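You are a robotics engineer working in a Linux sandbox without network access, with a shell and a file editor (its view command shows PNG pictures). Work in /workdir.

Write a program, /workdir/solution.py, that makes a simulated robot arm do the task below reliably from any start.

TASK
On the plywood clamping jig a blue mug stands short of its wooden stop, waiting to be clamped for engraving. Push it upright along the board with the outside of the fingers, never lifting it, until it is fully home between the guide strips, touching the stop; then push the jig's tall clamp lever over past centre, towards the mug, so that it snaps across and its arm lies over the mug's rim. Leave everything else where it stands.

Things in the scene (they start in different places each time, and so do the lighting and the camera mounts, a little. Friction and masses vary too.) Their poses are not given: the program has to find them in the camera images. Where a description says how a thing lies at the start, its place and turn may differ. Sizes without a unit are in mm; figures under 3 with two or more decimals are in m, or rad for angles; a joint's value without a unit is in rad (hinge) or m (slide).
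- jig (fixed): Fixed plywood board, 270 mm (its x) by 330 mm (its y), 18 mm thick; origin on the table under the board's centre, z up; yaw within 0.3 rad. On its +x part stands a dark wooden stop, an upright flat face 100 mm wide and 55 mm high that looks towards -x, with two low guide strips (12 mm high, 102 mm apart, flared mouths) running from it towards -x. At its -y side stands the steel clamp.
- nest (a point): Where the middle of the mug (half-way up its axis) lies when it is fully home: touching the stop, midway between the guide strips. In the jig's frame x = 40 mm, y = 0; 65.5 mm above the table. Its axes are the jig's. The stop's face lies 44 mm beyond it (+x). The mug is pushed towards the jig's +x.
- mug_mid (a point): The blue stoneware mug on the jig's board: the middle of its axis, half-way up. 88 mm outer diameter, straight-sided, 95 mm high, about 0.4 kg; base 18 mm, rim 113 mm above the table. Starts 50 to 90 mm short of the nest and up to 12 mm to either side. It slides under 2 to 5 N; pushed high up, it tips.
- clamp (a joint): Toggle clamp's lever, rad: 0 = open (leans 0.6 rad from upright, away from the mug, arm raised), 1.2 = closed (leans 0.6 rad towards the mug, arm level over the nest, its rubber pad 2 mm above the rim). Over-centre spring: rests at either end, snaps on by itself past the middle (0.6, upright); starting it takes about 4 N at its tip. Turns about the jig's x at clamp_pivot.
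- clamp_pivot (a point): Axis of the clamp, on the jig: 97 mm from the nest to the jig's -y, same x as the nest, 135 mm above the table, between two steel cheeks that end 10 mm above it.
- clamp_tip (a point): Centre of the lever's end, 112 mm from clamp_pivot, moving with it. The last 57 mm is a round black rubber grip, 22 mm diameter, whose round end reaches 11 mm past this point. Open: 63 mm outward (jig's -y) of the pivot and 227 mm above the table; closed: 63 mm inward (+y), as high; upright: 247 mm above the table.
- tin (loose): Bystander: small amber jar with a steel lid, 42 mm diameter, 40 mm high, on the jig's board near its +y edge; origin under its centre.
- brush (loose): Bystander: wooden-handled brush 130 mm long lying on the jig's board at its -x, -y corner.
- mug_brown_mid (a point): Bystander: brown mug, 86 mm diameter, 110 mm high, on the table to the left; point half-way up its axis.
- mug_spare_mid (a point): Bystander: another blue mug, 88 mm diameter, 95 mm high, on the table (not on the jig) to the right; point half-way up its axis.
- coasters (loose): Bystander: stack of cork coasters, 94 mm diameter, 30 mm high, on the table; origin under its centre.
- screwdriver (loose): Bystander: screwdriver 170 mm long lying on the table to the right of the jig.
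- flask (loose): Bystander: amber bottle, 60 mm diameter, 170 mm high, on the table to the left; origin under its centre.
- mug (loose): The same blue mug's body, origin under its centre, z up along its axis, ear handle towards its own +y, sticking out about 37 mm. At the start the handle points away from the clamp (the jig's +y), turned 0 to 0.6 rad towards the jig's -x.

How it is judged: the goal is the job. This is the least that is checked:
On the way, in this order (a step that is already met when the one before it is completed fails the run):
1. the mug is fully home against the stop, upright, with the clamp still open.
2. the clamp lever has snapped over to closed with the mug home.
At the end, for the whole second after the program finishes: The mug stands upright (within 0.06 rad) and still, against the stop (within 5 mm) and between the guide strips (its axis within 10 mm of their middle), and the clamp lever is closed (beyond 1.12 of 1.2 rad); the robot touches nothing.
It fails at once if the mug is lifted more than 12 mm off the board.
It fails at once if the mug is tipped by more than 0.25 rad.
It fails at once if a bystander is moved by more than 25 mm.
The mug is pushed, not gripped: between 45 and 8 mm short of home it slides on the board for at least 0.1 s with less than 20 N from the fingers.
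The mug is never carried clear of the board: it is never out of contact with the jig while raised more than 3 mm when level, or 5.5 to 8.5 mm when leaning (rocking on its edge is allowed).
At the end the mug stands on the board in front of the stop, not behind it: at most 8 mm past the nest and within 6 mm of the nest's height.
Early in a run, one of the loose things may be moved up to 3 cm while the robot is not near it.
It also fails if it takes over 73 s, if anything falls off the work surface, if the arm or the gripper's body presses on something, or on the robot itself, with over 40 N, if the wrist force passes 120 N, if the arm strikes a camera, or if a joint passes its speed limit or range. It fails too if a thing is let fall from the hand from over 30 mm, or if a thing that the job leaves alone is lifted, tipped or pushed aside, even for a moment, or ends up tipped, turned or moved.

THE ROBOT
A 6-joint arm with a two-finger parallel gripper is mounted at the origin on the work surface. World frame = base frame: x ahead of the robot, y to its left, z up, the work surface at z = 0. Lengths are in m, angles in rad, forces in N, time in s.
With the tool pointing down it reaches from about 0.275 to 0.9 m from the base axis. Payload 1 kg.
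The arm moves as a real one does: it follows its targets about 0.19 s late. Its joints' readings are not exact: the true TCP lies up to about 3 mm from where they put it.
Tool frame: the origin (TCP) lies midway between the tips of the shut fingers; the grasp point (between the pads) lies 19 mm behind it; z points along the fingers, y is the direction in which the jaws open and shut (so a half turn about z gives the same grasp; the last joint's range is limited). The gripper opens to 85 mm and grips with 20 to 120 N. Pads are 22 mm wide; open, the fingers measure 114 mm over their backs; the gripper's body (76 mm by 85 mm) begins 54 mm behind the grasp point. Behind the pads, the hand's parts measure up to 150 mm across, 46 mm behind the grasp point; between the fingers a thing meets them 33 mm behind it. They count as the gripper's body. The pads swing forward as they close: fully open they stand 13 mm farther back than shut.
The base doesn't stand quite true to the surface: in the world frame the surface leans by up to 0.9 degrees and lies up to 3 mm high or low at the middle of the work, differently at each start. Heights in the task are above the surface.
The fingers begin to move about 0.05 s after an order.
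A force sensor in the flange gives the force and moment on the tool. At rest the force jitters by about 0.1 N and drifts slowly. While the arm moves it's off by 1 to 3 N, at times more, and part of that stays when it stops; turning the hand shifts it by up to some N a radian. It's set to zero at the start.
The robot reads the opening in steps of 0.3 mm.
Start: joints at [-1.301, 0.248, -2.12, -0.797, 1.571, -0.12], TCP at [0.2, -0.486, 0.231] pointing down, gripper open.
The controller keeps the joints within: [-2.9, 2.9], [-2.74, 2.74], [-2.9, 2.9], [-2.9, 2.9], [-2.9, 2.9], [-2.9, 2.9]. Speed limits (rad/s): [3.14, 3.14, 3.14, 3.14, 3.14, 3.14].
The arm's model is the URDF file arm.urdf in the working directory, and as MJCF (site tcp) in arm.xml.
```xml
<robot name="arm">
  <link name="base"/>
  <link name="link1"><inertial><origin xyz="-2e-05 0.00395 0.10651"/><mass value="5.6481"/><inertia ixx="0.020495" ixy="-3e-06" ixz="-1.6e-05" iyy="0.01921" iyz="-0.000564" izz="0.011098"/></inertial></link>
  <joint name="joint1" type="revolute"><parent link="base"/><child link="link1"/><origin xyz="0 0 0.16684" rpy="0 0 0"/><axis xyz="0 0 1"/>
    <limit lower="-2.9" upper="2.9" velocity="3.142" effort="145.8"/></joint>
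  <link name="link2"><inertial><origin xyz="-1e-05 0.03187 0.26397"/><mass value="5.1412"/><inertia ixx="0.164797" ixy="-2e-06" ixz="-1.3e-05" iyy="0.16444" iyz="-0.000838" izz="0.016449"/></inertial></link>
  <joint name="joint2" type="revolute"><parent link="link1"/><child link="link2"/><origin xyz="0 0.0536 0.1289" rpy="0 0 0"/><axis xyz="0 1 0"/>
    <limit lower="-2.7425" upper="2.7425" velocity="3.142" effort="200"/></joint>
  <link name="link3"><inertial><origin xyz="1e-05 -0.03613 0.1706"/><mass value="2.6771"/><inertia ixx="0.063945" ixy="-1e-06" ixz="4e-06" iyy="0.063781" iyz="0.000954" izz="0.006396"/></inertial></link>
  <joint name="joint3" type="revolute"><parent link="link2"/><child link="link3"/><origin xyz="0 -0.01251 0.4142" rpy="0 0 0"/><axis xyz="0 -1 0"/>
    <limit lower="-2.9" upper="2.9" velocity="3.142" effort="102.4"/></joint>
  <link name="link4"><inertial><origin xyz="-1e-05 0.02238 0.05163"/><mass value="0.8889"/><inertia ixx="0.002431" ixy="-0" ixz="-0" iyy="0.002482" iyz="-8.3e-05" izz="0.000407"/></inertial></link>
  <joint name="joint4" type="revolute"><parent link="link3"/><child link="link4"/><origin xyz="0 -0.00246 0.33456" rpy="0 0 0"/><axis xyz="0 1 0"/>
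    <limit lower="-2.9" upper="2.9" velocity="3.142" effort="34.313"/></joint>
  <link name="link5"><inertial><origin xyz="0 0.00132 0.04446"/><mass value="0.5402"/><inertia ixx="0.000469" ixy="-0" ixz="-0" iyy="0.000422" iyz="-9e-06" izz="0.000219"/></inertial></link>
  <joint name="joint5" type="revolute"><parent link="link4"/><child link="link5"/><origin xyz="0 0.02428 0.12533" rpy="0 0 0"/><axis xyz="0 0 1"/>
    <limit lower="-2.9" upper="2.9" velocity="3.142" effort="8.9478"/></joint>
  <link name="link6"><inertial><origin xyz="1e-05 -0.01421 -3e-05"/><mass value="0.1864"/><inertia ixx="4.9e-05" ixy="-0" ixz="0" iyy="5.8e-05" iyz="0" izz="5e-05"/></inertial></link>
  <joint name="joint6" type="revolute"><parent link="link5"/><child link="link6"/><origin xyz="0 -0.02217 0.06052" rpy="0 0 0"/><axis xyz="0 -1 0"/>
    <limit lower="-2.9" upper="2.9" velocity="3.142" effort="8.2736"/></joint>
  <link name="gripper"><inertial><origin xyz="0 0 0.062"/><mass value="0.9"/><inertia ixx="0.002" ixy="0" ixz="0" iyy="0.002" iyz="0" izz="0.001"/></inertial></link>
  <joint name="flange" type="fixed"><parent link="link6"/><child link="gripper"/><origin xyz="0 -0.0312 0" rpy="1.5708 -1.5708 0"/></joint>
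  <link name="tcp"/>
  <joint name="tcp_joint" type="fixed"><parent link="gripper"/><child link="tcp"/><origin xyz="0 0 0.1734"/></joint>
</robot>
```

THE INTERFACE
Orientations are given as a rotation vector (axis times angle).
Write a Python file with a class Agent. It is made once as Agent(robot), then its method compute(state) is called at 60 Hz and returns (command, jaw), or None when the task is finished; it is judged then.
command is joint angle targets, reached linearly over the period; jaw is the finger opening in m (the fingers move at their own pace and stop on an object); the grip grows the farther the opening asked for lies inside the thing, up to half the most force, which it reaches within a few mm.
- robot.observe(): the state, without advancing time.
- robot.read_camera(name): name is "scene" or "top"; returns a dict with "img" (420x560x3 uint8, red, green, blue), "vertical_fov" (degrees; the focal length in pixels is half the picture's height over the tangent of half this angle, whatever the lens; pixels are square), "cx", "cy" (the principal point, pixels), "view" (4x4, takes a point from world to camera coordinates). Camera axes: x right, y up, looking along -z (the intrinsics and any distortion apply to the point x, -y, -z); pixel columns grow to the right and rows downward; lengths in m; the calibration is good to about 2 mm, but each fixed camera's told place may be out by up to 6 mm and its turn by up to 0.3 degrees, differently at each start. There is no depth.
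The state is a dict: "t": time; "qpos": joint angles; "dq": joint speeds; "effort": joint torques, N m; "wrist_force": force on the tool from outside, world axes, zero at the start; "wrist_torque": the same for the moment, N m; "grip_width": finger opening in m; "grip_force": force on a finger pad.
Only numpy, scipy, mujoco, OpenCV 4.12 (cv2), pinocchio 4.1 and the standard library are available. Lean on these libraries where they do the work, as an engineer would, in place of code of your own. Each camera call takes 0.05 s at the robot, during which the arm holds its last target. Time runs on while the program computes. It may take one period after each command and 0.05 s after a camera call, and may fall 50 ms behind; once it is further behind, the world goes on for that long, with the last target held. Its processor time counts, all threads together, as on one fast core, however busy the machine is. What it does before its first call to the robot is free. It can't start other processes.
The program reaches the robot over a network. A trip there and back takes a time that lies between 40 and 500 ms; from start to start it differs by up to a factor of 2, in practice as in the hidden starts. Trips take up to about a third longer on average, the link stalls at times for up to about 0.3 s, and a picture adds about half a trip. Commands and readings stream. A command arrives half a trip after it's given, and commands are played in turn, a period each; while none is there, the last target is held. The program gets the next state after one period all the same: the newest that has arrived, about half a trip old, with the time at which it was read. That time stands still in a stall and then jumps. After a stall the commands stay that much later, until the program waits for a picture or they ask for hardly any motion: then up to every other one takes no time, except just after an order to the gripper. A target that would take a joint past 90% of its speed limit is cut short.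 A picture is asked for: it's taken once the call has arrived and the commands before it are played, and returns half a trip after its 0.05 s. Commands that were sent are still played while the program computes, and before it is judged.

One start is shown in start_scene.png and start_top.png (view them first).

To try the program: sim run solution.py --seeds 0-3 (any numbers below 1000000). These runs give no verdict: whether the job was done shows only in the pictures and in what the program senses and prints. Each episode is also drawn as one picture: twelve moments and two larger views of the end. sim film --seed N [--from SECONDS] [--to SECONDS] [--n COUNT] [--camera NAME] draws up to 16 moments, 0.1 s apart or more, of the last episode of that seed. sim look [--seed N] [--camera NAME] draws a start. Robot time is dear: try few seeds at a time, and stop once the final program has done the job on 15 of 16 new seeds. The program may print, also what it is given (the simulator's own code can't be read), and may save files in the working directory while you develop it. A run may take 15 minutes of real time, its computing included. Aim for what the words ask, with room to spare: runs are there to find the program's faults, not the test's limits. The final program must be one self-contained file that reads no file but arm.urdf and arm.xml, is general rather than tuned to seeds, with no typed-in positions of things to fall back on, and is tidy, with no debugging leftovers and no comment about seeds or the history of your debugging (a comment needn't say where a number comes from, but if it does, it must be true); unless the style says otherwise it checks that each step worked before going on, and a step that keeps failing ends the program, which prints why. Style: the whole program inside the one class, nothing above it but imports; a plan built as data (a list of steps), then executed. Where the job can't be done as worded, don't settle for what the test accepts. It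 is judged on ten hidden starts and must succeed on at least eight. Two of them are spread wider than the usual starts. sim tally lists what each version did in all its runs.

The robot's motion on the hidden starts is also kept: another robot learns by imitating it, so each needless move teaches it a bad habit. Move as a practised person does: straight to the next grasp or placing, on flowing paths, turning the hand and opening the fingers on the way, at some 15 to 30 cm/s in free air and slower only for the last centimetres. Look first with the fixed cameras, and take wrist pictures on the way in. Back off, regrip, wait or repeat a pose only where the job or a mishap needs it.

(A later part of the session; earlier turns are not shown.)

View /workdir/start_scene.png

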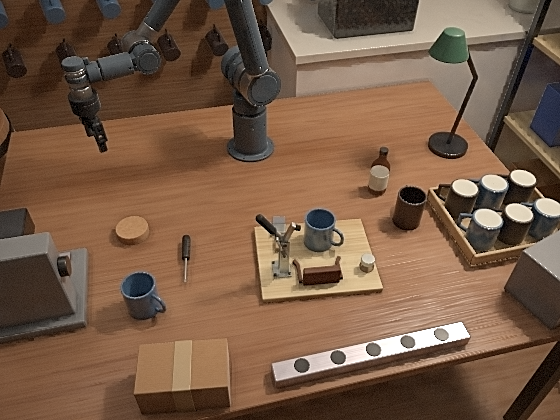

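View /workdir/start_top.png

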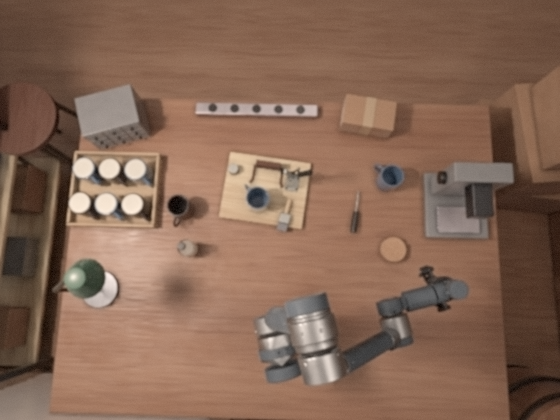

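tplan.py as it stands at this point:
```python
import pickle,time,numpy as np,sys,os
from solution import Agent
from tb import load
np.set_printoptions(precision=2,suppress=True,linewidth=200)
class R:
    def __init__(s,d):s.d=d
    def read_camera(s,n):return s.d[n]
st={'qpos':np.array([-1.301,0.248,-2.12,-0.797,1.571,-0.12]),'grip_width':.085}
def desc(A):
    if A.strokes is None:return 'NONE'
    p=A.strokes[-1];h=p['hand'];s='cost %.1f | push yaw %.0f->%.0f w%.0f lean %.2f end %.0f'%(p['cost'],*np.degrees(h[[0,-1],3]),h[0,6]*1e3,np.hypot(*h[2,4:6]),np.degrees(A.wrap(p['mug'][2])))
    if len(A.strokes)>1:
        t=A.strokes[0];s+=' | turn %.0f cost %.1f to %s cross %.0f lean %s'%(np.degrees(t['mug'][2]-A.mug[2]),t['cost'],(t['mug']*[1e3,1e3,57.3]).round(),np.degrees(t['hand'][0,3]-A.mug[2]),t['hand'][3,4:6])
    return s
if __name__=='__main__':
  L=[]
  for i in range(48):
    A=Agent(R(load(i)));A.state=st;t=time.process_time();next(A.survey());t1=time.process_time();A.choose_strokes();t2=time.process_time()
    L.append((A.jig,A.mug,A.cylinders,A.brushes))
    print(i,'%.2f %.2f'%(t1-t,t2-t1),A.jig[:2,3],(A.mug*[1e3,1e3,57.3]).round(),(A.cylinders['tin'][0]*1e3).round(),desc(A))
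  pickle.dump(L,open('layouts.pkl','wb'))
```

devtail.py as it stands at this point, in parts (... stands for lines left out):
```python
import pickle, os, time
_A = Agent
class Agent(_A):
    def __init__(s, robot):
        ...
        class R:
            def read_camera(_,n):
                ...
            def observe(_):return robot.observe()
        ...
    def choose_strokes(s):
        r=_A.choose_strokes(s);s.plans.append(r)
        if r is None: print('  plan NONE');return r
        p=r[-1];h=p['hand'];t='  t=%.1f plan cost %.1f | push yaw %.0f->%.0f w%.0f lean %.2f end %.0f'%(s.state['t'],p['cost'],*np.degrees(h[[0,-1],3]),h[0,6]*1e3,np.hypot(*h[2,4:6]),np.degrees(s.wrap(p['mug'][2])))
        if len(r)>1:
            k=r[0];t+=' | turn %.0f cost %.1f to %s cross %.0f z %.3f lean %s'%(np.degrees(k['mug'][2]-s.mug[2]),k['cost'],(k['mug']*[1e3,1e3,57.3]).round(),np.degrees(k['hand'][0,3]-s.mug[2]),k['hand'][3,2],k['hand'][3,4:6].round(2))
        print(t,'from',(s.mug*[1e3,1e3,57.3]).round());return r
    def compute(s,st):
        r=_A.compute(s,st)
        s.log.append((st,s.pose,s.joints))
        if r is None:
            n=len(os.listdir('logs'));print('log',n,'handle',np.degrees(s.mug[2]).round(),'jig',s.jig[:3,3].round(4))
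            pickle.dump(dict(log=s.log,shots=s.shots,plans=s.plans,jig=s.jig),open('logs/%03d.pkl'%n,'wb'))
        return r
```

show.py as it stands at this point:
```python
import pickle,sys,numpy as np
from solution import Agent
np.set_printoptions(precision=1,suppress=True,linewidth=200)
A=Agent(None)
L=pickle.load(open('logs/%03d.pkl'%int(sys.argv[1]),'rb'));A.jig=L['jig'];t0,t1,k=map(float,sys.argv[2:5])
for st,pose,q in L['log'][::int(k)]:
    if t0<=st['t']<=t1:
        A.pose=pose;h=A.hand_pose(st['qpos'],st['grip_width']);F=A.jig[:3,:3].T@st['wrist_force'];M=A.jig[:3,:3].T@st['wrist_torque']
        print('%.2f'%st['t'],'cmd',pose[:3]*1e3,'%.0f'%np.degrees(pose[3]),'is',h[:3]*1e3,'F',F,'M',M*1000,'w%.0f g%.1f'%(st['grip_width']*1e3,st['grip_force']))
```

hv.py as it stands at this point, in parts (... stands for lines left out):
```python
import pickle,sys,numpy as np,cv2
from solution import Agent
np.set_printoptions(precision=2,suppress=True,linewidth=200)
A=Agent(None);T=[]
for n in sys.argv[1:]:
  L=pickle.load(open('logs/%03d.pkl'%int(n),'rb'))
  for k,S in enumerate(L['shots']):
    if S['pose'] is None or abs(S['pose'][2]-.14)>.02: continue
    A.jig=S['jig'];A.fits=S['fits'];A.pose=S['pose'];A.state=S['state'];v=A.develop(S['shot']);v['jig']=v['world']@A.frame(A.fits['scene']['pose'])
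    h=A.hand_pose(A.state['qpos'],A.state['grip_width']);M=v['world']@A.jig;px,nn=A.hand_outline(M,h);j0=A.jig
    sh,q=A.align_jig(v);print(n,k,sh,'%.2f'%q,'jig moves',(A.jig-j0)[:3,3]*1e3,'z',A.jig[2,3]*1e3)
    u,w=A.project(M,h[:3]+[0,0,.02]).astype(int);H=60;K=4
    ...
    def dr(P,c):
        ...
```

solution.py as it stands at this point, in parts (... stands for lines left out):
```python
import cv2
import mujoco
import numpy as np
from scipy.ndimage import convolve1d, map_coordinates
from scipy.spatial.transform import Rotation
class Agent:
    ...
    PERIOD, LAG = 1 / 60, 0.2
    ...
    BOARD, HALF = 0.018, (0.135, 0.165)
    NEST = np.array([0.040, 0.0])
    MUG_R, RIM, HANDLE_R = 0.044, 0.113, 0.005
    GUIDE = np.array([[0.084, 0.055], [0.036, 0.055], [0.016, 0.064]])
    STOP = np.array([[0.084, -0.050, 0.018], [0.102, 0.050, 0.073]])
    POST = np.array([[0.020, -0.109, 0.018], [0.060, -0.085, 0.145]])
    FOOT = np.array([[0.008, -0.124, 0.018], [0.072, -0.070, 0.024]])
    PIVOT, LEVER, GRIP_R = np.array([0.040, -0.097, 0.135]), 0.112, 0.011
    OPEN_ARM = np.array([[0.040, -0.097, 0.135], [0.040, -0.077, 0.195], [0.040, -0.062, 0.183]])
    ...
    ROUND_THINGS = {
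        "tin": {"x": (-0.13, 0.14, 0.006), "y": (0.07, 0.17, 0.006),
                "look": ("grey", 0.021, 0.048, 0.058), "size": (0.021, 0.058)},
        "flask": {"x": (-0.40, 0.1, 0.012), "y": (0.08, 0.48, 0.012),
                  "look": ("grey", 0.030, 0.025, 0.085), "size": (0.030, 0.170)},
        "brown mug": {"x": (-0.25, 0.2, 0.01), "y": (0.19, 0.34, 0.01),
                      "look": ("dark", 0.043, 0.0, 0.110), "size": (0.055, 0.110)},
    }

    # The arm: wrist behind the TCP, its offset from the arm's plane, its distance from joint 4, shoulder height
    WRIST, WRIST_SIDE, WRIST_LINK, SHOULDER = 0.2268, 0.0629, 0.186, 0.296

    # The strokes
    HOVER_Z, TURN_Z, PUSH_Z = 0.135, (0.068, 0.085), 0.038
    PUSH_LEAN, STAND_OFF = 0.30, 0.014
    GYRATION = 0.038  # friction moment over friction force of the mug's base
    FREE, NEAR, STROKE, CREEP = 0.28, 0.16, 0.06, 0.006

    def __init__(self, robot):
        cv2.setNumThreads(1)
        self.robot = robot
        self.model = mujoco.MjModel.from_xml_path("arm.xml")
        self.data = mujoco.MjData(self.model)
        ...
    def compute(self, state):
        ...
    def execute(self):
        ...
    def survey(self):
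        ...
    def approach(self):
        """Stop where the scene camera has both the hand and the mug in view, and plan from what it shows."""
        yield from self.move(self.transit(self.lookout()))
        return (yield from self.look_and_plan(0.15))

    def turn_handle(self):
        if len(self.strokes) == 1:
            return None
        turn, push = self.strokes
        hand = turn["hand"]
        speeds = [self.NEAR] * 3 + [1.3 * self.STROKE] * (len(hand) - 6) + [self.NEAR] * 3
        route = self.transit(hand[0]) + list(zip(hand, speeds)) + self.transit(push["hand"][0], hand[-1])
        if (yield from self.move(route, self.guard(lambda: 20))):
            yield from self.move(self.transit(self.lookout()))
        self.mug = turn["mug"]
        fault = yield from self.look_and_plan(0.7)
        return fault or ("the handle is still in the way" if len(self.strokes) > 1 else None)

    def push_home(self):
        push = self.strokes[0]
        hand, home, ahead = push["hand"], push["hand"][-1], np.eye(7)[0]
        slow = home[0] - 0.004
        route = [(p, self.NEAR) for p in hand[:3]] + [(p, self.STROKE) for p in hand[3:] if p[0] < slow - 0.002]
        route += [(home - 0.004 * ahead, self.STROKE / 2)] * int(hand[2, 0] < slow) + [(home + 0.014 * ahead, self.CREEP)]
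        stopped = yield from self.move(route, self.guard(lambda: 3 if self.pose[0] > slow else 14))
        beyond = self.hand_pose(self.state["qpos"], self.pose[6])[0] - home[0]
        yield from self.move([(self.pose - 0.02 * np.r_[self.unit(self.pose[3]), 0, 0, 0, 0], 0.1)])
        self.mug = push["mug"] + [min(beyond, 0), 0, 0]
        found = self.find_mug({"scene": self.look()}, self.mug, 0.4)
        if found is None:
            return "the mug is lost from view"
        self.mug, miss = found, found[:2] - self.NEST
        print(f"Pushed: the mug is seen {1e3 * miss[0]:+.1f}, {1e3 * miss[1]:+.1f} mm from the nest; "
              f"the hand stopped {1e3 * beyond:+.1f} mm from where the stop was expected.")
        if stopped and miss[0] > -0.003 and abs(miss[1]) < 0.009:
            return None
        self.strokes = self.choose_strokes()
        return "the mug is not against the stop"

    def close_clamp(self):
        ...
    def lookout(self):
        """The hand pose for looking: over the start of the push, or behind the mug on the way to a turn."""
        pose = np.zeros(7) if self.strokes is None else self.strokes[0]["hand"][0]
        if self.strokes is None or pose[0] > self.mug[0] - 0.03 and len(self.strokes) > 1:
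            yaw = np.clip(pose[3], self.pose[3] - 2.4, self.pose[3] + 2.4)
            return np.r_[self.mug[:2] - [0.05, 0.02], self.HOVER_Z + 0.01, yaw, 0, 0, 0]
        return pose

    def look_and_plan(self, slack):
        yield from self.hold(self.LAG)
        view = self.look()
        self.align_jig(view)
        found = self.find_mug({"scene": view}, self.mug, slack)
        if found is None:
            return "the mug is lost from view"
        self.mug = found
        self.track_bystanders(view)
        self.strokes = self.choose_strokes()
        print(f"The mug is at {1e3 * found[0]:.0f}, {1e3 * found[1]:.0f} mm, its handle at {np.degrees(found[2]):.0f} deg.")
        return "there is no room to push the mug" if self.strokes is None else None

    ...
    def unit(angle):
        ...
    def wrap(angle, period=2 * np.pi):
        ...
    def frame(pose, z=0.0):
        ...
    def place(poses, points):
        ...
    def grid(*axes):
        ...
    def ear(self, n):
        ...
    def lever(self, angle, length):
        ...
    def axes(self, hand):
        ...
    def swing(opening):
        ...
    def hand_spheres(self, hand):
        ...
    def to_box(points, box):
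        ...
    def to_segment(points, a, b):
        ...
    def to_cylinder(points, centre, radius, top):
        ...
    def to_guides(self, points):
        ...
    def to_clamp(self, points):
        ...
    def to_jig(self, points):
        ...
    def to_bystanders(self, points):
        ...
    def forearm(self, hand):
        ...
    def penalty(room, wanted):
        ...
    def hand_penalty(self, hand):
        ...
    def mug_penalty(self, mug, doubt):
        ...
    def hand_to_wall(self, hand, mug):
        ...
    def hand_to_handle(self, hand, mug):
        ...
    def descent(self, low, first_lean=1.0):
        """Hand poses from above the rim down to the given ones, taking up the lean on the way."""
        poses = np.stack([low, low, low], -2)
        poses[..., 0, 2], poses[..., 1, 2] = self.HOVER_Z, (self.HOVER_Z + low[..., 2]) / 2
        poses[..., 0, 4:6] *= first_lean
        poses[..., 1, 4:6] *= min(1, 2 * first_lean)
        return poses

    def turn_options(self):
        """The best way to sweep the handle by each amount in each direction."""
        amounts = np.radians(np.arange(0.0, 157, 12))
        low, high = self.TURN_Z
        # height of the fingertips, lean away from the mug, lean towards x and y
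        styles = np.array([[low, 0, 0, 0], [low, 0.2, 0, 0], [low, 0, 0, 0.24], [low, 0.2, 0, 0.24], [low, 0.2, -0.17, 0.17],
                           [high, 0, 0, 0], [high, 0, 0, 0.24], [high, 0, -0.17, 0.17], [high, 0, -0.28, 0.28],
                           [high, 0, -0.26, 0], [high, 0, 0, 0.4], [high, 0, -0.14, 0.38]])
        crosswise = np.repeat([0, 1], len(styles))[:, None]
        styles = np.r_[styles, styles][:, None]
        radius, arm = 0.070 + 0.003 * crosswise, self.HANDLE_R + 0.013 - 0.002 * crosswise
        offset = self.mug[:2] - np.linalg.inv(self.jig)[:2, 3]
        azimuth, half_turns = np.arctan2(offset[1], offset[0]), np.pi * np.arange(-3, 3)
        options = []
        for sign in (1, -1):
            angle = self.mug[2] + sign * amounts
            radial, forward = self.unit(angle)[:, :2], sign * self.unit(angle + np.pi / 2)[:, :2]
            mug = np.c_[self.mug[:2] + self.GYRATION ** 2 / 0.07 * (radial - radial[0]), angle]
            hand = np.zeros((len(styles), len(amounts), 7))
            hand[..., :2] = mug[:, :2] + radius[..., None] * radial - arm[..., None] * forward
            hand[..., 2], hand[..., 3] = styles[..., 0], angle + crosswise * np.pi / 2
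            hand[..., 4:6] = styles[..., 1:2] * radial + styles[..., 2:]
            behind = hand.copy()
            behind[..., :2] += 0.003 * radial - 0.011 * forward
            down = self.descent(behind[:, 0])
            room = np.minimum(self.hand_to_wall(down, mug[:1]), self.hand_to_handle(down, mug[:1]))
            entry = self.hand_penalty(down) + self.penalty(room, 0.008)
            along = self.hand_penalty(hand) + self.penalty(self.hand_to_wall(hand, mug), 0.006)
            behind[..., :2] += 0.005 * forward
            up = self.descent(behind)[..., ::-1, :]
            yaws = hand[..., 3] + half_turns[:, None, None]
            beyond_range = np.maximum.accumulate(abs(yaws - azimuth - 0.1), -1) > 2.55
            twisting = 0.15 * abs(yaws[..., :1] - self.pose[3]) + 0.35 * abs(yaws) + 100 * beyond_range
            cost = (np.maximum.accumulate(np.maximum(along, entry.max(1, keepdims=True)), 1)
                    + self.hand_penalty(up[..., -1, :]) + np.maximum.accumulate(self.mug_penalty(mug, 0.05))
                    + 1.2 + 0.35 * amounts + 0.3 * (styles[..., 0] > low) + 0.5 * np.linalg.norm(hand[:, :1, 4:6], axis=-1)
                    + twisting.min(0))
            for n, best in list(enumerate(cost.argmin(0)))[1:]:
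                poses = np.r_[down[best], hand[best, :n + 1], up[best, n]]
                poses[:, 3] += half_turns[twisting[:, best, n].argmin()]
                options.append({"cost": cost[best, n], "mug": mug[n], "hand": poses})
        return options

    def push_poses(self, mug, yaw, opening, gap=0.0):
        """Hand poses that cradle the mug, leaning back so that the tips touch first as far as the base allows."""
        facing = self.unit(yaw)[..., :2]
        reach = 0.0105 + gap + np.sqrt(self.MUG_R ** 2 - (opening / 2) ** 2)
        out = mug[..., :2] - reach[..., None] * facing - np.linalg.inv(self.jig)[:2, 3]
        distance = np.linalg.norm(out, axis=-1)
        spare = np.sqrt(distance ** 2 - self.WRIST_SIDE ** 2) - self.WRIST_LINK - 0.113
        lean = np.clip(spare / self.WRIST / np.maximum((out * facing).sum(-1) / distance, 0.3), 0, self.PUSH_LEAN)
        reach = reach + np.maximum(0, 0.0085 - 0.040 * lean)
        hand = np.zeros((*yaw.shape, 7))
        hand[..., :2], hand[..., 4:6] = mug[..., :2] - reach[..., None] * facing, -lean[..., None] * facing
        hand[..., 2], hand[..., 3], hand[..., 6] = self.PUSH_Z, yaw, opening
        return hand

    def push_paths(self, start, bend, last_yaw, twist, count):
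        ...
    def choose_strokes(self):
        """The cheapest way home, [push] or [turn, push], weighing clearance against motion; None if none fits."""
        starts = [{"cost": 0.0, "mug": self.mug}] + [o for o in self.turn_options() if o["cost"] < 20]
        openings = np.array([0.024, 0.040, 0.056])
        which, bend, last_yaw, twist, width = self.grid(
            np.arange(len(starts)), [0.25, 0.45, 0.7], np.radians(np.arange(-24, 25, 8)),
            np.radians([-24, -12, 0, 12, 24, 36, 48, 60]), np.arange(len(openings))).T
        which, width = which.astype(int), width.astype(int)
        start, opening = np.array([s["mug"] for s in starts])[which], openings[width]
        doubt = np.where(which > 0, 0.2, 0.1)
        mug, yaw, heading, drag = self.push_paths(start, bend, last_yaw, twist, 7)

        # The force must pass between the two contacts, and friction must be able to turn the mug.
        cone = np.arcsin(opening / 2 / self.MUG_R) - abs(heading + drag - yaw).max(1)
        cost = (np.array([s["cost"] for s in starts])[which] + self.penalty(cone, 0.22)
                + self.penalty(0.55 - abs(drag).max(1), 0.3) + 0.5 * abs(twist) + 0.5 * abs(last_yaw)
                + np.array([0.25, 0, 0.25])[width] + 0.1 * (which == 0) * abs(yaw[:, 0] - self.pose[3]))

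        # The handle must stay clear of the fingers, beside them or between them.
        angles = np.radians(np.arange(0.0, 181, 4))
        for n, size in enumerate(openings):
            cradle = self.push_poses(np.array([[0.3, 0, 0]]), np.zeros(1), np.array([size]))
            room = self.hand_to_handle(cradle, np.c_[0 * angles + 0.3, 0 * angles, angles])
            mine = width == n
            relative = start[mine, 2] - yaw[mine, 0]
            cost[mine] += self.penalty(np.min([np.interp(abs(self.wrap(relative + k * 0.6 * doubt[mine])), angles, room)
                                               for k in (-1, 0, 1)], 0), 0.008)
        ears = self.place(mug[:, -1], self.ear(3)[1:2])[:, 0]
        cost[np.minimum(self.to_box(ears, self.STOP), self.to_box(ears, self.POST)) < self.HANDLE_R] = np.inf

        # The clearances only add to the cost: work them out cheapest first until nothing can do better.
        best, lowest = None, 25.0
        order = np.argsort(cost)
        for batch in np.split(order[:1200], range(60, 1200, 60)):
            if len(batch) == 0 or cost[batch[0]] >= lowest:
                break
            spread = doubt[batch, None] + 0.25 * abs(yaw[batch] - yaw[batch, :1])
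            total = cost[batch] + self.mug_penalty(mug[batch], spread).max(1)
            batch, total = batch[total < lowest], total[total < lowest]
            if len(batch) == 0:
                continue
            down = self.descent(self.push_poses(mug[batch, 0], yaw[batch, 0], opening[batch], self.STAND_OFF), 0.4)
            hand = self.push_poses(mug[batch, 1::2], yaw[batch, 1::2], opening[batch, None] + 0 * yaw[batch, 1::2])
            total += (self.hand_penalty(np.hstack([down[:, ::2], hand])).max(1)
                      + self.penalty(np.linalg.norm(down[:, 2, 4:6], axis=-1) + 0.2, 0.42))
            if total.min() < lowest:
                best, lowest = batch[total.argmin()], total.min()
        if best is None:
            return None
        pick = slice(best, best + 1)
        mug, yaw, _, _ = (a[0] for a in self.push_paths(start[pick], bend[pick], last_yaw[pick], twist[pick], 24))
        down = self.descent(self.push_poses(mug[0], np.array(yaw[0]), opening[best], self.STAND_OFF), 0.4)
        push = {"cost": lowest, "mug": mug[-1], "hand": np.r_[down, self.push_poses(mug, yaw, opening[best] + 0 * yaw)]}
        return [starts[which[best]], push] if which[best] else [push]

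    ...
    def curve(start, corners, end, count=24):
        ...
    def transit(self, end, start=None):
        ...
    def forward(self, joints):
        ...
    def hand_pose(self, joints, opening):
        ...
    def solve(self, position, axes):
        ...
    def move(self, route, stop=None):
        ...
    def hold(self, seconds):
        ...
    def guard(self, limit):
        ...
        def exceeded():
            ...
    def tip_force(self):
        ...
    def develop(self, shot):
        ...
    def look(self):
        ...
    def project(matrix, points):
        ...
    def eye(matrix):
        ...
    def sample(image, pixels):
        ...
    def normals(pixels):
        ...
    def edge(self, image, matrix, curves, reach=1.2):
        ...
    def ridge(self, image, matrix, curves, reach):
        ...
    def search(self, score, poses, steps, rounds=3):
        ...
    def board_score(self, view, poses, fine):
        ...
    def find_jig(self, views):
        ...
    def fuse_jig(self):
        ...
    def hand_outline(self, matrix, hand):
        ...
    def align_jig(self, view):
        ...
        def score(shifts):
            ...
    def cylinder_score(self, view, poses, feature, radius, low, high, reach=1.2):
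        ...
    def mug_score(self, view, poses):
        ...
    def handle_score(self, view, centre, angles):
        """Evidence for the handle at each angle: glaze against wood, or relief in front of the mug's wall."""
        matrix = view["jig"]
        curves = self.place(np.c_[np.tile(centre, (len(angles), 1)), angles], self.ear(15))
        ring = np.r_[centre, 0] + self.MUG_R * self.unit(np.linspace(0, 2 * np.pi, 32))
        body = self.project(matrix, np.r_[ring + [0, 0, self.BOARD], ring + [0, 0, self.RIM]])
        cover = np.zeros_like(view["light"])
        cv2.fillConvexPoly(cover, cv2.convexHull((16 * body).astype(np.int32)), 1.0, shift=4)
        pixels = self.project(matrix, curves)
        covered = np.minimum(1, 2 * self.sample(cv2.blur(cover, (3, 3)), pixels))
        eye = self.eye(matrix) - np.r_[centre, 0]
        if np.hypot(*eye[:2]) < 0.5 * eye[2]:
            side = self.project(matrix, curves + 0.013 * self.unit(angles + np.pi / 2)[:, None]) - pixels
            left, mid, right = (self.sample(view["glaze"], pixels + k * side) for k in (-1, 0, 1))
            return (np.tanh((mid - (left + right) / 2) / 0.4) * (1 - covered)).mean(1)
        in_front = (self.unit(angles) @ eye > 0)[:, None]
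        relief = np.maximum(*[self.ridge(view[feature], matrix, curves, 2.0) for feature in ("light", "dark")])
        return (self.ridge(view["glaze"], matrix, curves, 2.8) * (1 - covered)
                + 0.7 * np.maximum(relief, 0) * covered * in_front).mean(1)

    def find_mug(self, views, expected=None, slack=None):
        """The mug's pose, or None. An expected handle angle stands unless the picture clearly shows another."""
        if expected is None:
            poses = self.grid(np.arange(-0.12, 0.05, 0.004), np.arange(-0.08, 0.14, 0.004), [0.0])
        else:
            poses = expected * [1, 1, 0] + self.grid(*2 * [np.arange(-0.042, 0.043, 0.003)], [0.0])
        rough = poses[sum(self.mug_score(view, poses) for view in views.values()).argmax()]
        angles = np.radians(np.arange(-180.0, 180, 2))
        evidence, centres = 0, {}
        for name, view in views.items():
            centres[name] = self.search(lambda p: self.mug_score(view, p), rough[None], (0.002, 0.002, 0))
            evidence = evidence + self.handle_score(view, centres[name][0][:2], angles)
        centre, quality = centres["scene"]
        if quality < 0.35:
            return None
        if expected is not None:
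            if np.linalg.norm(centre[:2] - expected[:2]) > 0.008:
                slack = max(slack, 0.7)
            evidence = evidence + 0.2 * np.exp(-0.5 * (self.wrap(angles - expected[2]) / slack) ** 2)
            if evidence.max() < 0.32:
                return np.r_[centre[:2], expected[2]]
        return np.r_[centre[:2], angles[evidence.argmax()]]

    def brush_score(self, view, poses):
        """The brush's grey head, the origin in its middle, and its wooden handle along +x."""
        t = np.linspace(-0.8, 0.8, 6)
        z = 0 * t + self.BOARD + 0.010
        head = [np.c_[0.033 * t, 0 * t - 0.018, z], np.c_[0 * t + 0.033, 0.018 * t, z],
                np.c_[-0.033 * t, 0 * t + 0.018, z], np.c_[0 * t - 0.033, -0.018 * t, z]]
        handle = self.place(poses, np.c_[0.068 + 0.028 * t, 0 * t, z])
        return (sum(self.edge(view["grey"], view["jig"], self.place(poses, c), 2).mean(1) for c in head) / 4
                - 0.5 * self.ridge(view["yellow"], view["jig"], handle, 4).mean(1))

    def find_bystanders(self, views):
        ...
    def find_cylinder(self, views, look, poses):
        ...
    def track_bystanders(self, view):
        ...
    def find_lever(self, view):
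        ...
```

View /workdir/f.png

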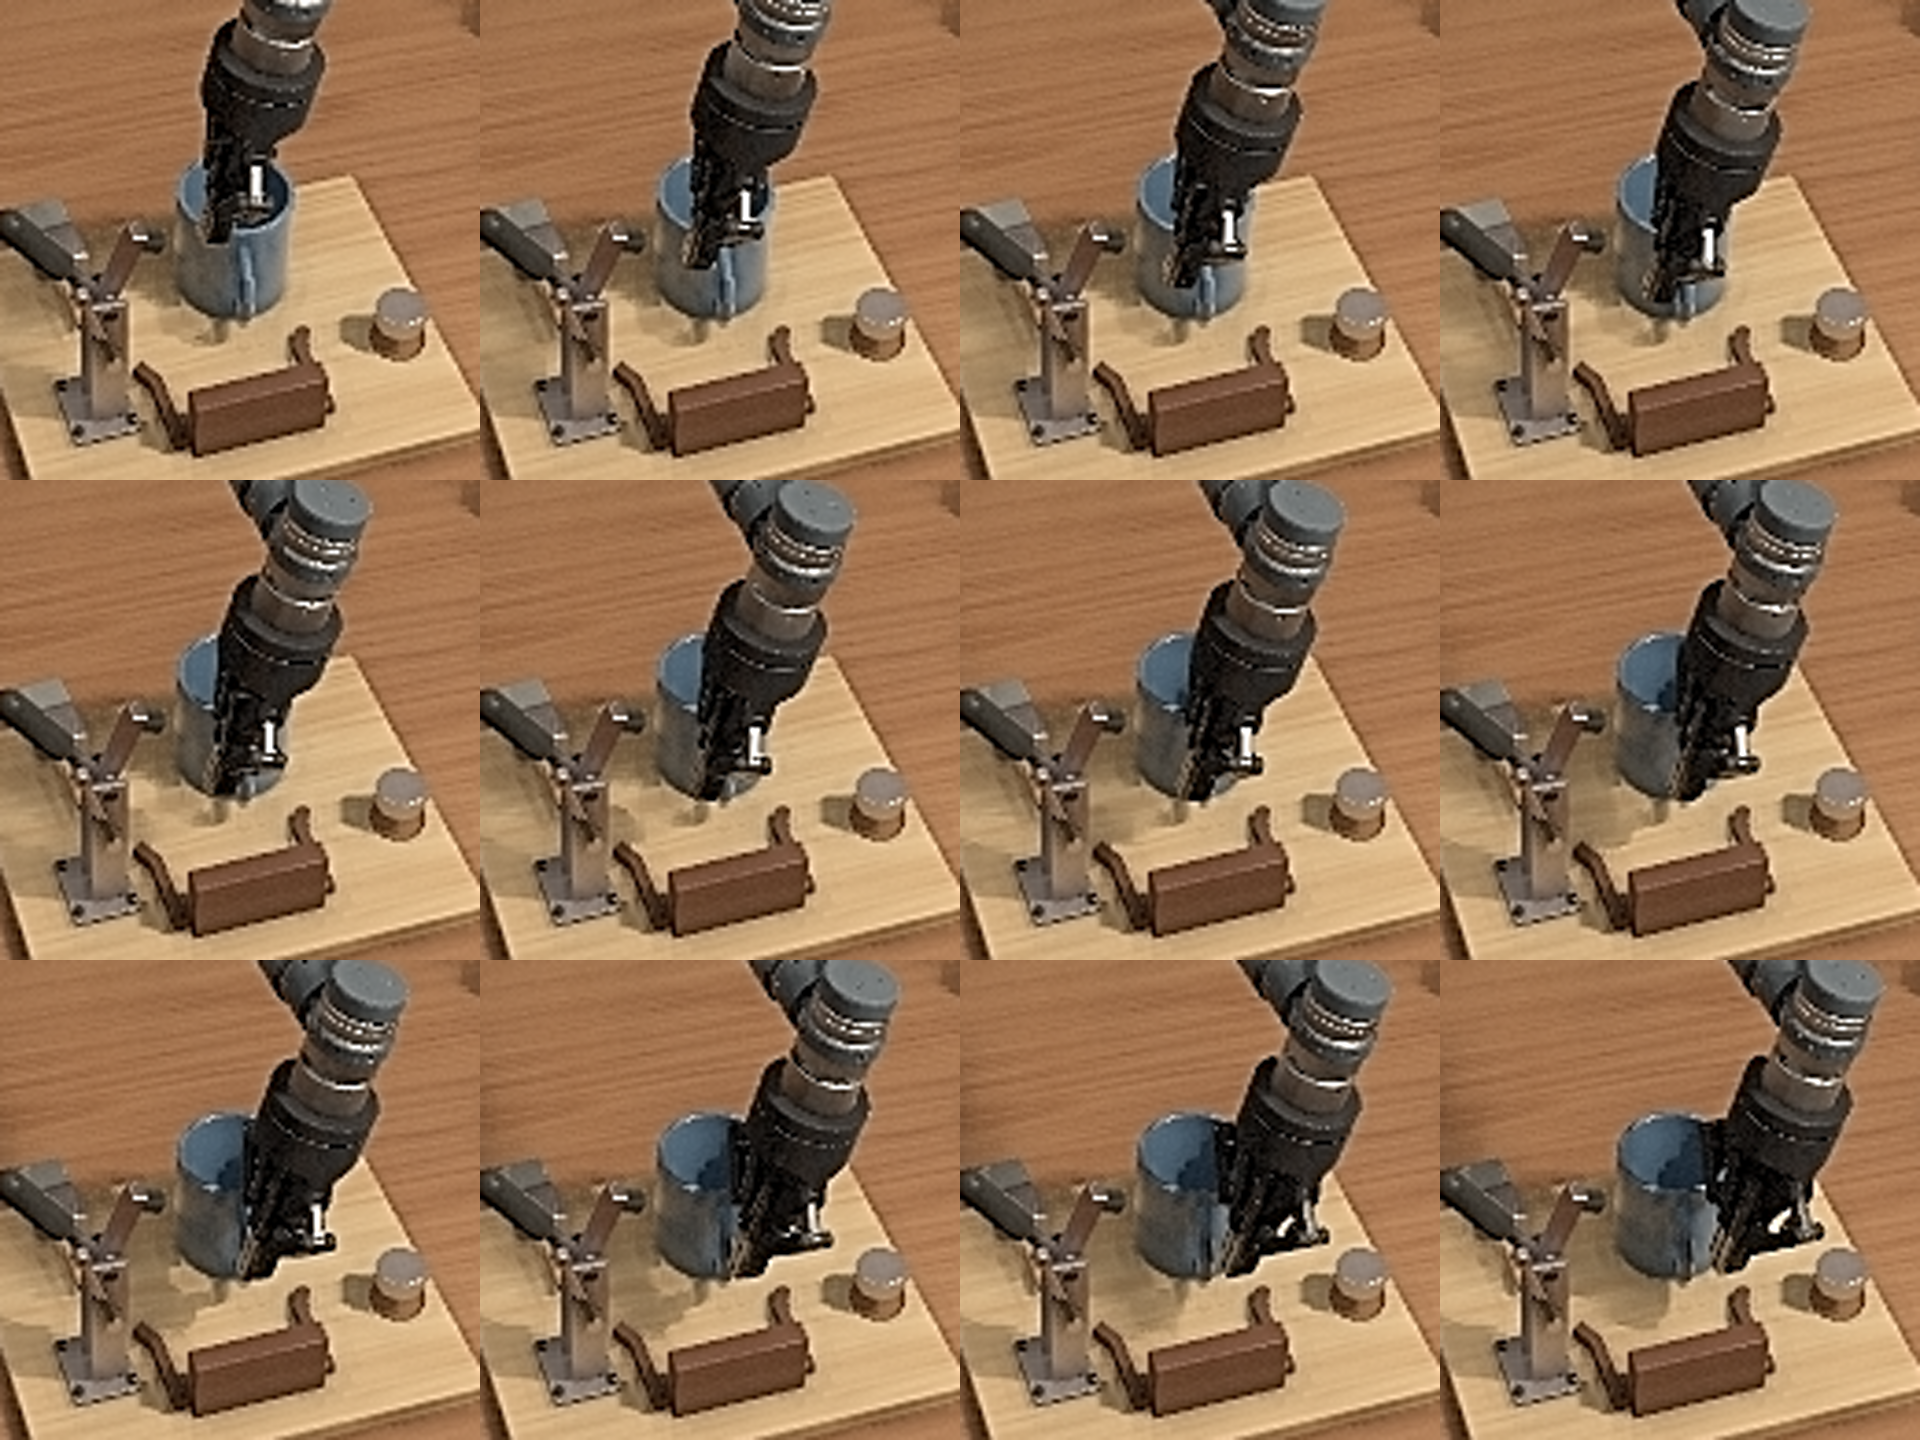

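```bash
cd /workdir; python - <<'E'
s=open('solution.py').read()
def rep(a,b,n=1):
    global s
    assert a in s,a
    s=s.replace(a,b)
def between(a,b,t):
    global s
    i=s.index(a);j=s.index(b,i);s=s[:i]+t+s[j:]
rep("(0.068, 0.085)","(0.064, 0.080)")
between("    def turn_options(self):","    def push_poses",'''    def turn_options(self):
        """The best way to sweep the handle by each amount in each direction."""
        amounts = np.radians(np.arange(0.0, 157, 12))
        styles = np.array(2 * self.TURN_STYLES)[:, None]
        height, outward, lean = styles[..., 0], styles[..., 1:2], styles[..., 2:]
        crosswise = np.repeat([0, 1], len(self.TURN_STYLES))[:, None]  # push with the fingers' back, or their side
        handle_reach = self.MUG_R + self.HANDLE_R + 0.032 * np.sqrt(1 - (np.maximum(height - 0.069, 0) / 0.028) ** 2)
        offset = self.mug[:2] - np.linalg.inv(self.jig)[:2, 3]
        azimuth, half_turns = np.arctan2(offset[1], offset[0]), np.pi * np.arange(-3, 3)
        options = []
        for sign in (1, -1):
            # Pushed at its handle, the mug turns about a point beyond its axis.
            angle = self.mug[2] + sign * amounts
            radial, forward = self.unit(angle)[:, :2], sign * self.unit(angle + np.pi / 2)[:, :2]
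            mug = np.c_[self.mug[:2] + self.GYRATION ** 2 / 0.07 * (radial - radial[0]), angle]
            hand = np.zeros((len(styles), len(amounts), 7))
            hand[..., :2] = mug[:, :2] + 0.07 * radial - (self.HANDLE_R + 0.012) * forward
            hand[..., 2], hand[..., 3], hand[..., 4:6] = height, angle + crosswise * np.pi / 2, outward * radial + lean

            # The fingers go in as near to the wall as the hand allows, to meet the handle squarely.
            inwards = np.minimum(self.hand_to_wall(hand, mug) - 0.006, 0.007)
            hand[..., :2] -= inwards[..., None] * radial
            overlap = handle_reach - (0.07 - inwards - 0.011 + 0.002 * crosswise)

            behind = hand.copy()
            behind[..., :2] += 0.001 * radial - 0.012 * forward
            down = self.descent(behind[:, 0])
            room = np.minimum(self.hand_to_wall(down, mug[:1]), self.hand_to_handle(down, mug[:1]))
            entry = (self.hand_penalty(down) + self.penalty(room, 0.009)).max(1, keepdims=True)
            along = self.hand_penalty(hand) + 1.5 * self.penalty(overlap - 0.004, 0.018) + self.mug_penalty(mug, 0.05)
            behind[..., :2] += 0.005 * forward + 0.002 * radial
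            up = self.descent(behind)[..., ::-1, :]

            yaws = hand[..., 3] + half_turns[:, None, None]
            beyond_range = np.maximum.accumulate(abs(yaws - azimuth - 0.1), -1) > 2.55
            twisting = 0.15 * abs(yaws[..., :1] - self.pose[3]) + 0.35 * abs(yaws) + 100 * beyond_range
            cost = (np.maximum.accumulate(np.maximum(along, entry), 1) + self.hand_penalty(up[..., -1, :])
                    + 1.2 + 0.35 * amounts + 0.5 * np.linalg.norm(hand[:, :1, 4:6], axis=-1) + 15 * (height - height.min())
                    + twisting.min(0))
            for n, best in list(enumerate(cost.argmin(0)))[1:]:
                poses = np.r_[down[best], hand[best, :n + 1], up[best, n]]
                poses[:, 3] += half_turns[twisting[:, best, n].argmin()]
                options.append({"cost": cost[best, n], "track": mug[:n + 1], "hand": poses})
        return options

''')
rep('''    HOVER_Z, TURN_Z, PUSH_Z = 0.135, (0.064, 0.080), 0.038
''','''    HOVER_Z, PUSH_Z = 0.135, 0.038
    TURN_STYLES = [  # height of the fingertips, lean away from the mug, lean towards x and towards y
        (0.064, 0, 0, 0), (0.064, 0.2, 0, 0), (0.064, 0, 0, 0.24), (0.064, 0.2, 0, 0.24), (0.064, 0.15, -0.2, 0.2),
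        (0.080, 0, 0, 0), (0.080, 0, 0, 0.24), (0.080, 0, -0.17, 0.17), (0.080, 0, -0.28, 0.28),
        (0.080, 0, -0.26, 0), (0.080, 0, 0, 0.4), (0.080, 0, -0.14, 0.38)]
''')
rep('[{"cost": 0.0, "mug": self.mug}]','[{"cost": 0.0, "track": self.mug[None]}]')
rep('np.array([s["mug"] for s in starts])','np.array([s["track"][-1] for s in starts])')
rep('"mug": mug[-1], "hand"','"track": mug, "hand"')
rep("self.look_and_plan(0.15)","self.look_and_plan(self.mug[None], 0.15)")
rep('''        self.mug = turn["mug"]
        fault = yield from self.look_and_plan(0.7)''','''        fault = yield from self.look_and_plan(turn["track"], 0.3)''')
rep("def look_and_plan(self, slack):","def look_and_plan(self, track, slack):")
rep("view}, self.mug, slack)","view}, track, slack)")
between("        slow = home[0] - 0.004","        beyond =",'''        slow = home[0] - 0.004
        route = [(p, self.NEAR) for p in hand[:3]]
        route += [(p, min(self.STROKE, 0.012 + 0.6 * np.linalg.norm((home - p)[:2]))) for p in hand[3:] if p[0] < slow]
        route += [(home - 0.004 * ahead, 0.015)] * int(hand[2, 0] < slow) + [(home + 0.014 * ahead, self.CREEP)]
        stopped = yield from self.move(route, self.guard(lambda: 3 if self.pose[0] > slow else 9))
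''')
rep('''        self.mug = push["mug"] + [min(beyond, 0), 0, 0]
        found = self.find_mug({"scene": self.look()}, self.mug, 0.4)''','''        found = self.find_mug({"scene": self.look()}, push["track"], 0.3)''')
rep("1.3 * self.STROKE","self.STROKE");rep("0.28, 0.16, 0.06,","0.28, 0.16, 0.08,")
rep("yaw = np.clip(pose[3], self.pose[3] - 2.4, self.pose[3] + 2.4)\n            return np.r_[self.mug[:2] - [0.05, 0.02], self.HOVER_Z + 0.01, yaw, 0, 0, 0]","return np.r_[self.mug[:2] - [0.05, 0.02], self.HOVER_Z + 0.01, np.clip(pose[3], -0.9, 0.5), 0, 0, 0]")
rep('''        return (self.ridge(view["glaze"], matrix, curves, 2.8) * (1 - covered)
                + 0.7 * np.maximum(relief, 0) * covered * in_front).mean(1)''','''        return ((self.ridge(view["glaze"], matrix, curves, 2.8) - 0.25) * (1 - covered)
                + 0.7 * (np.maximum(relief, 0) - 0.12) * covered * in_front).mean(1)''')
rep('''glaze against wood, or relief in front of the mug's wall."""''','''glaze against wood, or relief in front of the mug's wall.

        It is zero where the handle would be hidden, and negative where it should be seen but is not.
        """''')
between("    def find_mug(self","    def brush_score",'''    def find_mug(self, views, track=None, slack=None):
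        """The mug's pose, or None. It is expected somewhere on the track, its handle within the slack."""
        low, high = ([-0.12, -0.08], [0.05, 0.14]) if track is None else (track.min(0) - 0.04, track.max(0) + 0.042)
        poses = self.grid(np.arange(low[0], high[0], 0.004), np.arange(low[1], high[1], 0.004), [0.0])
        rough = poses[sum(self.mug_score(view, poses) for view in views.values()).argmax()]
        angles = np.radians(np.arange(-180.0, 180, 2))
        evidence, centres = 0, {}
        for name, view in views.items():
            centres[name] = self.search(lambda p: self.mug_score(view, p), rough[None], (0.002, 0.002, 0))
            evidence = evidence + self.handle_score(view, centres[name][0][:2], angles)
        centre, quality = centres["scene"]
        if quality < 0.35:
            return None
        if track is not None:
            off_track = np.linalg.norm(track[:, :2] - centre[:2], axis=1)
            if off_track.min() > 0.012:
                slack = max(slack, 0.5)
            likely = np.exp(-0.5 * ((off_track - off_track.min()) / 0.006) ** 2
                            - 0.5 * (self.wrap(angles[:, None] - track[:, 2]) / slack) ** 2)
            evidence = evidence + 0.25 * likely.max(1)
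        return np.r_[centre[:2], angles[evidence.argmax()]]

''')
open('solution.py','w').write(s)
for f in('devtail.py','tplan.py'):
    t=open(f).read()
    for v in 'pkt': t=t.replace(v+"['mug']",v+"['track'][-1]")
    open(f,'w').write(t)
t=open('devtail.py').read()
t=t.replace("s.log=[];","s.name='logs/%d.pkl'%(time.time()*1000%1e9);s.log=[];")
t=t[:t.index("        if r is None:\n            n=len")]+'''        if len(s.log)==1: print('log',s.name)
        if r is None or len(s.log)%120==0: pickle.dump(dict(log=s.log,shots=s.shots,plans=s.plans,jig=s.jig),open(s.name,'wb'))
        if r is None: print('handle',np.degrees(s.mug[2]).round(),'jig',s.jig[:3,3].round(4))
        return r
'''
open('devtail.py','w').write(t)
E
sed -i "s|'logs/%03d.pkl'%int(sys.argv\[1\])|'logs/%s.pkl'%sys.argv[1]|" show.py; sed -i "s|'logs/%03d.pkl'%int(n)|'logs/%s.pkl'%n|;s|S\['mug'\],.7|S['strokes'][0]['track'] if k>2 else S['mug'][None],.3|" hv.py
OMP_NUM_THREADS=1 python tplan.py | cut -c1-200
cat > thandle.py <<'E'
from tplan import *
A=Agent(None)
for i in range(48):
    d=load(i);V={n:A.develop(d[n]) for n in('top','scene')};A.fits,q=A.find_jig(V)
    for n in V:V[n]['jig']=V[n]['world']@A.frame(A.fits[n]['pose'])
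    m=A.find_mug(V);S={'scene':V['scene']};o=[]
    for dth in(0,.3,-.3,1.4,-1.4):
        o.append(np.degrees(A.wrap(A.find_mug(S,(m+[0,0,dth])[None],.3 if dth else .15)[2]-m[2])))
    print(i,round(np.degrees(m[2])),np.round(o))
E
python thandle.py
```

```text
0 0.25 0.07 [0.52 0.03] [-44.   8.  94.] [ 19. 141.] cost 0.1 | push yaw 0->0 w40 lean 0.30 end 94
1 0.39 0.14 [0.62 0.04] [-71.  65.  -6.] [ 20. 132.] cost 2.9 | push yaw -36->0 w40 lean 0.30 end 114 | turn 84 cost 2.6 to [-88.  87.  78.] cross -90 lean [0. 0.]
2 0.34 0.10 [0.58 0.09] [-67.  33. -86.] [-20. 141.] cost 1.8 | push yaw -12->0 w40 lean 0.30 end -74
3 0.37 0.15 [0.58 0.04] [-52.  35. -12.] [ 43. 135.] cost 3.0 | push yaw -36->0 w40 lean 0.30 end 84 | turn 60 cost 2.7 to [-58.  54.  48.] cross 0 lean [0. 0.]
4 0.22 0.07 [ 0.64 -0.03] [-23.   1. 130.] [ 65. 138.] cost 0.2 | push yaw 8->8 w40 lean 0.30 end 130
5 0.21 0.07 [0.65 0.03] [-54.  34.  34.] [-52. 141.] cost 0.8 | push yaw -40->8 w56 lean 0.30 end 82
6 0.28 0.09 [0.46 0.1 ] [-61.  29. -14.] [ 38. 136.] cost 2.5 | push yaw -36->0 w40 lean 0.30 end 82 | turn 60 cost 2.2 to [-67.  48.  46.] cross 0 lean [0. 0.]
7 0.19 0.06 [0.58 0.15] [-59.  36. 176.] [ 53. 136.] cost 0.4 | push yaw 0->0 w56 lean 0.30 end 176
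8 0.39 0.15 [0.61 0.24] [-59.  26. -36.] [-41. 136.] cost 2.6 | push yaw -40->8 w40 lean 0.30 end 84 | turn 72 cost 2.1 to [-59.  50.  36.] cross 0 lean [0. 0.]
9 0.23 0.07 [0.59 0.02] [-59.   6.  14.] [-55. 136.] cost 1.9 | push yaw 0->0 w40 lean 0.30 end 74 | turn 60 cost 1.9 to [-74.  20.  74.] cross -90 lean [0. 0.]
10 0.19 0.08 [ 0.54 -0.11] [-66.  36. -98.] [  2. 141.] cost 1.3 | push yaw 0->-24 w56 lean 0.30 end -122
11 0.24 0.07 [0.53 0.02] [-47.  10.  94.] [ 73. 139.] cost 0.1 | push yaw 0->0 w40 lean 0.30 end 94
12 0.22 0.06 [0.49 0.18] [ -38.   -6. -164.] [ 67. 141.] cost 0.4 | push yaw 16->16 w40 lean 0.30 end -164
13 0.23 0.10 [0.58 0.15] [ -61.   83. -142.] [ 67. 141.] cost 2.3 | push yaw -28->-16 w56 lean 0.30 end -130
14 0.29 0.08 [ 0.49 -0.07] [-56.   5.  66.] [  5. 139.] cost 0.1 | push yaw 0->0 w40 lean 0.30 end 66
15 0.30 0.15 [0.48 0.06] [-43.  19. -24.] [  4. 141.] cost 4.7 | push yaw -36->0 w40 lean 0.30 end 84 | turn 72 cost 4.3 to [-49.  43.  48.] cross 0 lean [-0.17  0.17]
16 0.22 0.08 [0.45 0.06] [-43.   0. 112.] [-52. 141.] cost 0.1 | push yaw 0->0 w40 lean 0.23 end 112
17 0.19 0.07 [0.54 0.02] [-63.  25. -64.] [ 46. 135.] cost 0.2 | push yaw -8->-8 w40 lean 0.30 end -64
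18 0.24 0.07 [0.54 0.14] [ -64.   41. -178.] [  8. 135.] cost 0.4 | push yaw 0->0 w56 lean 0.30 end -178
19 0.24 0.10 [0.63 0.13] [-50.  -7.  -2.] [-14. 141.] cost 5.1 | push yaw 0->0 w40 lean 0.30 end 82 | turn 84 cost 5.1 to [-68.  14.  82.] cross -90 lean [0.  0.4]
20 0.23 0.08 [0.48 0.12] [-65.  57.  88.] [ 37. 136.] cost 0.3 | push yaw -32->-8 w40 lean 0.30 end 112
21 0.25 0.07 [0.57 0.15] [-34.  12.  14.] [ 73. 138.] cost 2.1 | push yaw -8->-8 w40 lean 0.30 end 86 | turn 72 cost 2.0 to [-53.  28.  86.] cross -90 lean [0. 0.]
22 0.23 0.06 [0.62 0.04] [-37.   4. 146.] [-52. 139.] cost 0.7 | push yaw -28->-16 w56 lean 0.30 end 158
23 0.22 0.10 [0.47 0.16] [-39.   1. -10.] [ 41. 138.] cost 6.4 | push yaw -12->0 w40 lean 0.30 end 74 | turn 72 cost 6.3 to [-50.  23.  62.] cross 0 lean [-0.14  0.38]
24 0.20 0.07 [0.48 0.11] [-60.   2.  14.] [ 44. 139.] cost 1.9 | push yaw 0->0 w40 lean 0.27 end 74 | turn 60 cost 1.9 to [-75.  16.  74.] cross -90 lean [0. 0.]
25 0.23 0.10 [0.59 0.02] [-64.  38.  -8.] [-43. 135.] cost 3.0 | push yaw -44->16 w56 lean 0.30 end 88 | turn 36 cost 1.9 to [-66.  50.  28.] cross 0 lean [0. 0.]
26 0.30 0.09 [0.61 0.  ] [-57.  22.  24.] [ 20. 136.] cost 1.9 | push yaw -8->-8 w40 lean 0.30 end 84 | turn 60 cost 1.9 to [-74.  34.  84.] cross -90 lean [0. 0.]
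27 0.32 0.11 [0.56 0.03] [-28.  15.   2.] [-19. 139.] cost 2.9 | push yaw -12->0 w40 lean 0.30 end 74 | turn 60 cost 2.6 to [-39.  32.  62.] cross -90 lean [0.   0.24]
28 0.20 0.07 [0.64 0.14] [-70.  17. 162.] [ 14. 139.] cost 0.2 | push yaw -20->-8 w40 lean 0.30 end 174
29 0.35 0.12 [ 0.56 -0.03] [-60.  25.  -4.] [-58. 136.] cost 2.7 | push yaw -36->0 w40 lean 0.30 end 80 | turn 48 cost 2.4 to [-66.  40.  44.] cross -90 lean [0. 0.]
30 0.23 0.08 [0.59 0.05] [-46.  21. -10.] [ -5. 141.] cost 3.3 | push yaw -12->0 w40 lean 0.30 end 98 | turn 96 cost 3.1 to [-65.  45.  86.] cross -90 lean [0.   0.24]
31 0.24 0.09 [ 0.53 -0.07] [ -58.   22. -132.] [ 80. 136.] cost 0.2 | push yaw -12->0 w40 lean 0.30 end -120
32 0.37 0.18 [0.6  0.12] [-68.  83.   0.] [ 55. 138.] cost 4.4 | push yaw -8->-8 w56 lean 0.30 end -72 | turn -72 cost 2.3 to [-82.  63. -72.] cross 0 lean [0.2 0. ]
33 0.24 0.08 [ 0.64 -0.03] [-33.   7.  70.] [-32. 139.] cost 0.1 | push yaw 0->0 w40 lean 0.30 end 70
34 0.20 0.08 [0.48 0.09] [-51. -12. 174.] [ 14. 139.] cost 0.4 | push yaw 0->0 w56 lean 0.30 end 174
35 0.21 0.07 [ 0.56 -0.06] [-61.  -7.  58.] [ 58. 141.] cost 0.3 | push yaw -4->8 w40 lean 0.30 end 70
36 0.23 0.10 [ 0.46 -0.02] [-40.  17. -26.] [-25. 133.] cost 5.1 | push yaw -36->0 w40 lean 0.30 end 82 | turn 72 cost 4.4 to [-44.  41.  46.] cross 0 lean [-0.17  0.17]
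37 0.26 0.13 [0.64 0.02] [-59.   7. -36.] [-34. 136.] cost 3.7 | push yaw 0->0 w40 lean 0.30 end -120 | turn -84 cost 3.6 to [ -87.    1. -120.] cross 0 lean [-0.08  0.11]
38 0.27 0.11 [0.55 0.11] [-48. -10. -38.] [  4. 139.] cost 9.0 | push yaw -24->0 w40 lean 0.30 end 82 | turn 96 cost 8.8 to [-54.  20.  58.] cross 0 lean [-0.28  0.28]
39 0.33 0.11 [ 0.45 -0.02] [-33.   7.  18.] [-44. 135.] cost 2.1 | push yaw -24->0 w40 lean 0.20 end 78 | turn 36 cost 1.9 to [-41.  17.  54.] cross -90 lean [0. 0.]
40 0.32 0.11 [ 0.58 -0.01] [-49.  -5. 142.] [ 28. 141.] cost 0.8 | push yaw 28->16 w56 lean 0.30 end 130
41 0.21 0.07 [0.52 0.19] [-61.  12.  92.] [-14. 141.] cost 0.1 | push yaw 0->0 w40 lean 0.30 end 92
42 0.32 0.17 [0.63 0.09] [-52.   6. -12.] [-40. 138.] cost 5.1 | push yaw -24->0 w40 lean 0.30 end 84 | turn 72 cost 4.9 to [-62.  28.  60.] cross 0 lean [-0.26  0.  ]
43 0.28 0.14 [ 0.47 -0.01] [-22.   6. -32.] [  2. 139.] cost 13.5 | push yaw -32->-8 w40 lean 0.30 end 76 | turn 84 cost 12.9 to [-27.  33.  52.] cross 0 lean [-0.28  0.28]
44 0.33 0.11 [0.49 0.05] [-55.  19.  96.] [ 37. 139.] cost 0.2 | push yaw 0->0 w40 lean 0.30 end 96
45 0.36 0.11 [0.62 0.06] [ -55.   36. -160.] [ 79. 141.] cost 0.6 | push yaw -44->-8 w40 lean 0.30 end -124
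46 0.37 0.15 [ 0.5  -0.02] [-51.  35. -38.] [ 16. 139.] cost 2.7 | push yaw -8->-8 w40 lean 0.21 end -122 | turn -84 cost 2.7 to [ -78.   30. -122.] cross 0 lean [0. 0.]
47 0.32 0.08 [ 0.5  -0.02] [-52.   3.   6.] [ 13. 136.] cost 2.4 | push yaw 0->0 w40 lean 0.30 end 90 | turn 84 cost 2.4 to [-73.  21.  90.] cross -90 lean [0.   0.24]
0 94 [2. 2. 2. 2. 2.]
1 -6 [  0.   0. -16. -16. -78.]
2 -86 [0. 2. 0. 2. 2.]
3 -12 [ 0.  2. -8.  0.  0.]
4 130 [   0.   32.    0.   70. -110.]
5 34 [0. 0. 0. 0. 0.]
6 -14 [ 0. 10. -2.  0.  0.]
7 176 [  0.  12. -18.  10. -36.]
8 -36 [0. 0. 0. 0. 0.]
9 14 [  0.   0. -20.   0. -78.]
10 -98 [  0.   0.   0.   0. -80.]
11 94 [0. 2. 0. 0. 0.]
12 -164 [  0.   4. -18.   2. -56.]
13 -142 [  0.   0.   0.   0. -80.]
14 66 [0. 2. 0. 0. 0.]
15 -24 [ 0. 12.  0.  0.  0.]
16 112 [ 0.  0. -2.  0.  0.]
17 -64 [0. 2. 0. 0. 0.]
18 -178 [  0.  14. -18.  14. -42.]
19 -2 [-2.  0. -2. -2. -2.]
20 88 [0. 0. 0. 0. 0.]
21 14 [  0.   0. -12. -12. -12.]
22 146 [  0.  18. -10.  26.  -8.]
23 -10 [8. 8. 8. 8. 8.]
24 14 [ 0.  0. -2.  0.  0.]
25 -8 [-2. -2. -2. -2. -2.]
26 24 [0. 0. 0. 0. 0.]
27 2 [ 0.  0. -8.  0.  0.]
28 162 [  0.  18. -12.  24. -10.]
29 -4 [0. 0. 0. 0. 0.]
30 -10 [ 0.  0. -8.  0.  0.]
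31 -132 [2. 2. 2. 2. 2.]
32 0 [ 0.  2. -8.  0.  0.]
33 70 [2. 2. 0. 2. 2.]
34 174 [  0.   6. -18.  82. -48.]
35 58 [0. 2. 0. 0. 0.]
36 -26 [ 0.  8. -8.  0.  0.]
37 -36 [0. 8. 0. 8. 8.]
38 -38 [10. 10. 10. 10. 10.]
39 18 [  0. -14. -14. 112. -68.]
40 142 [16. 20. 20. 60. 22.]
41 92 [   0.    0.    0.   78. -156.]
42 -12 [0. 0. 0. 0. 0.]
43 -32 [  0.  10.  -8.  10. -74.]
44 96 [ 0.  2.  0. 76.  0.]
45 -160 [  0.   0.  -2. 104. -80.]
46 -38 [ 0.  6. -2.  6.  6.]
47 6 [  0.   0. -12. -12. -12.]
```

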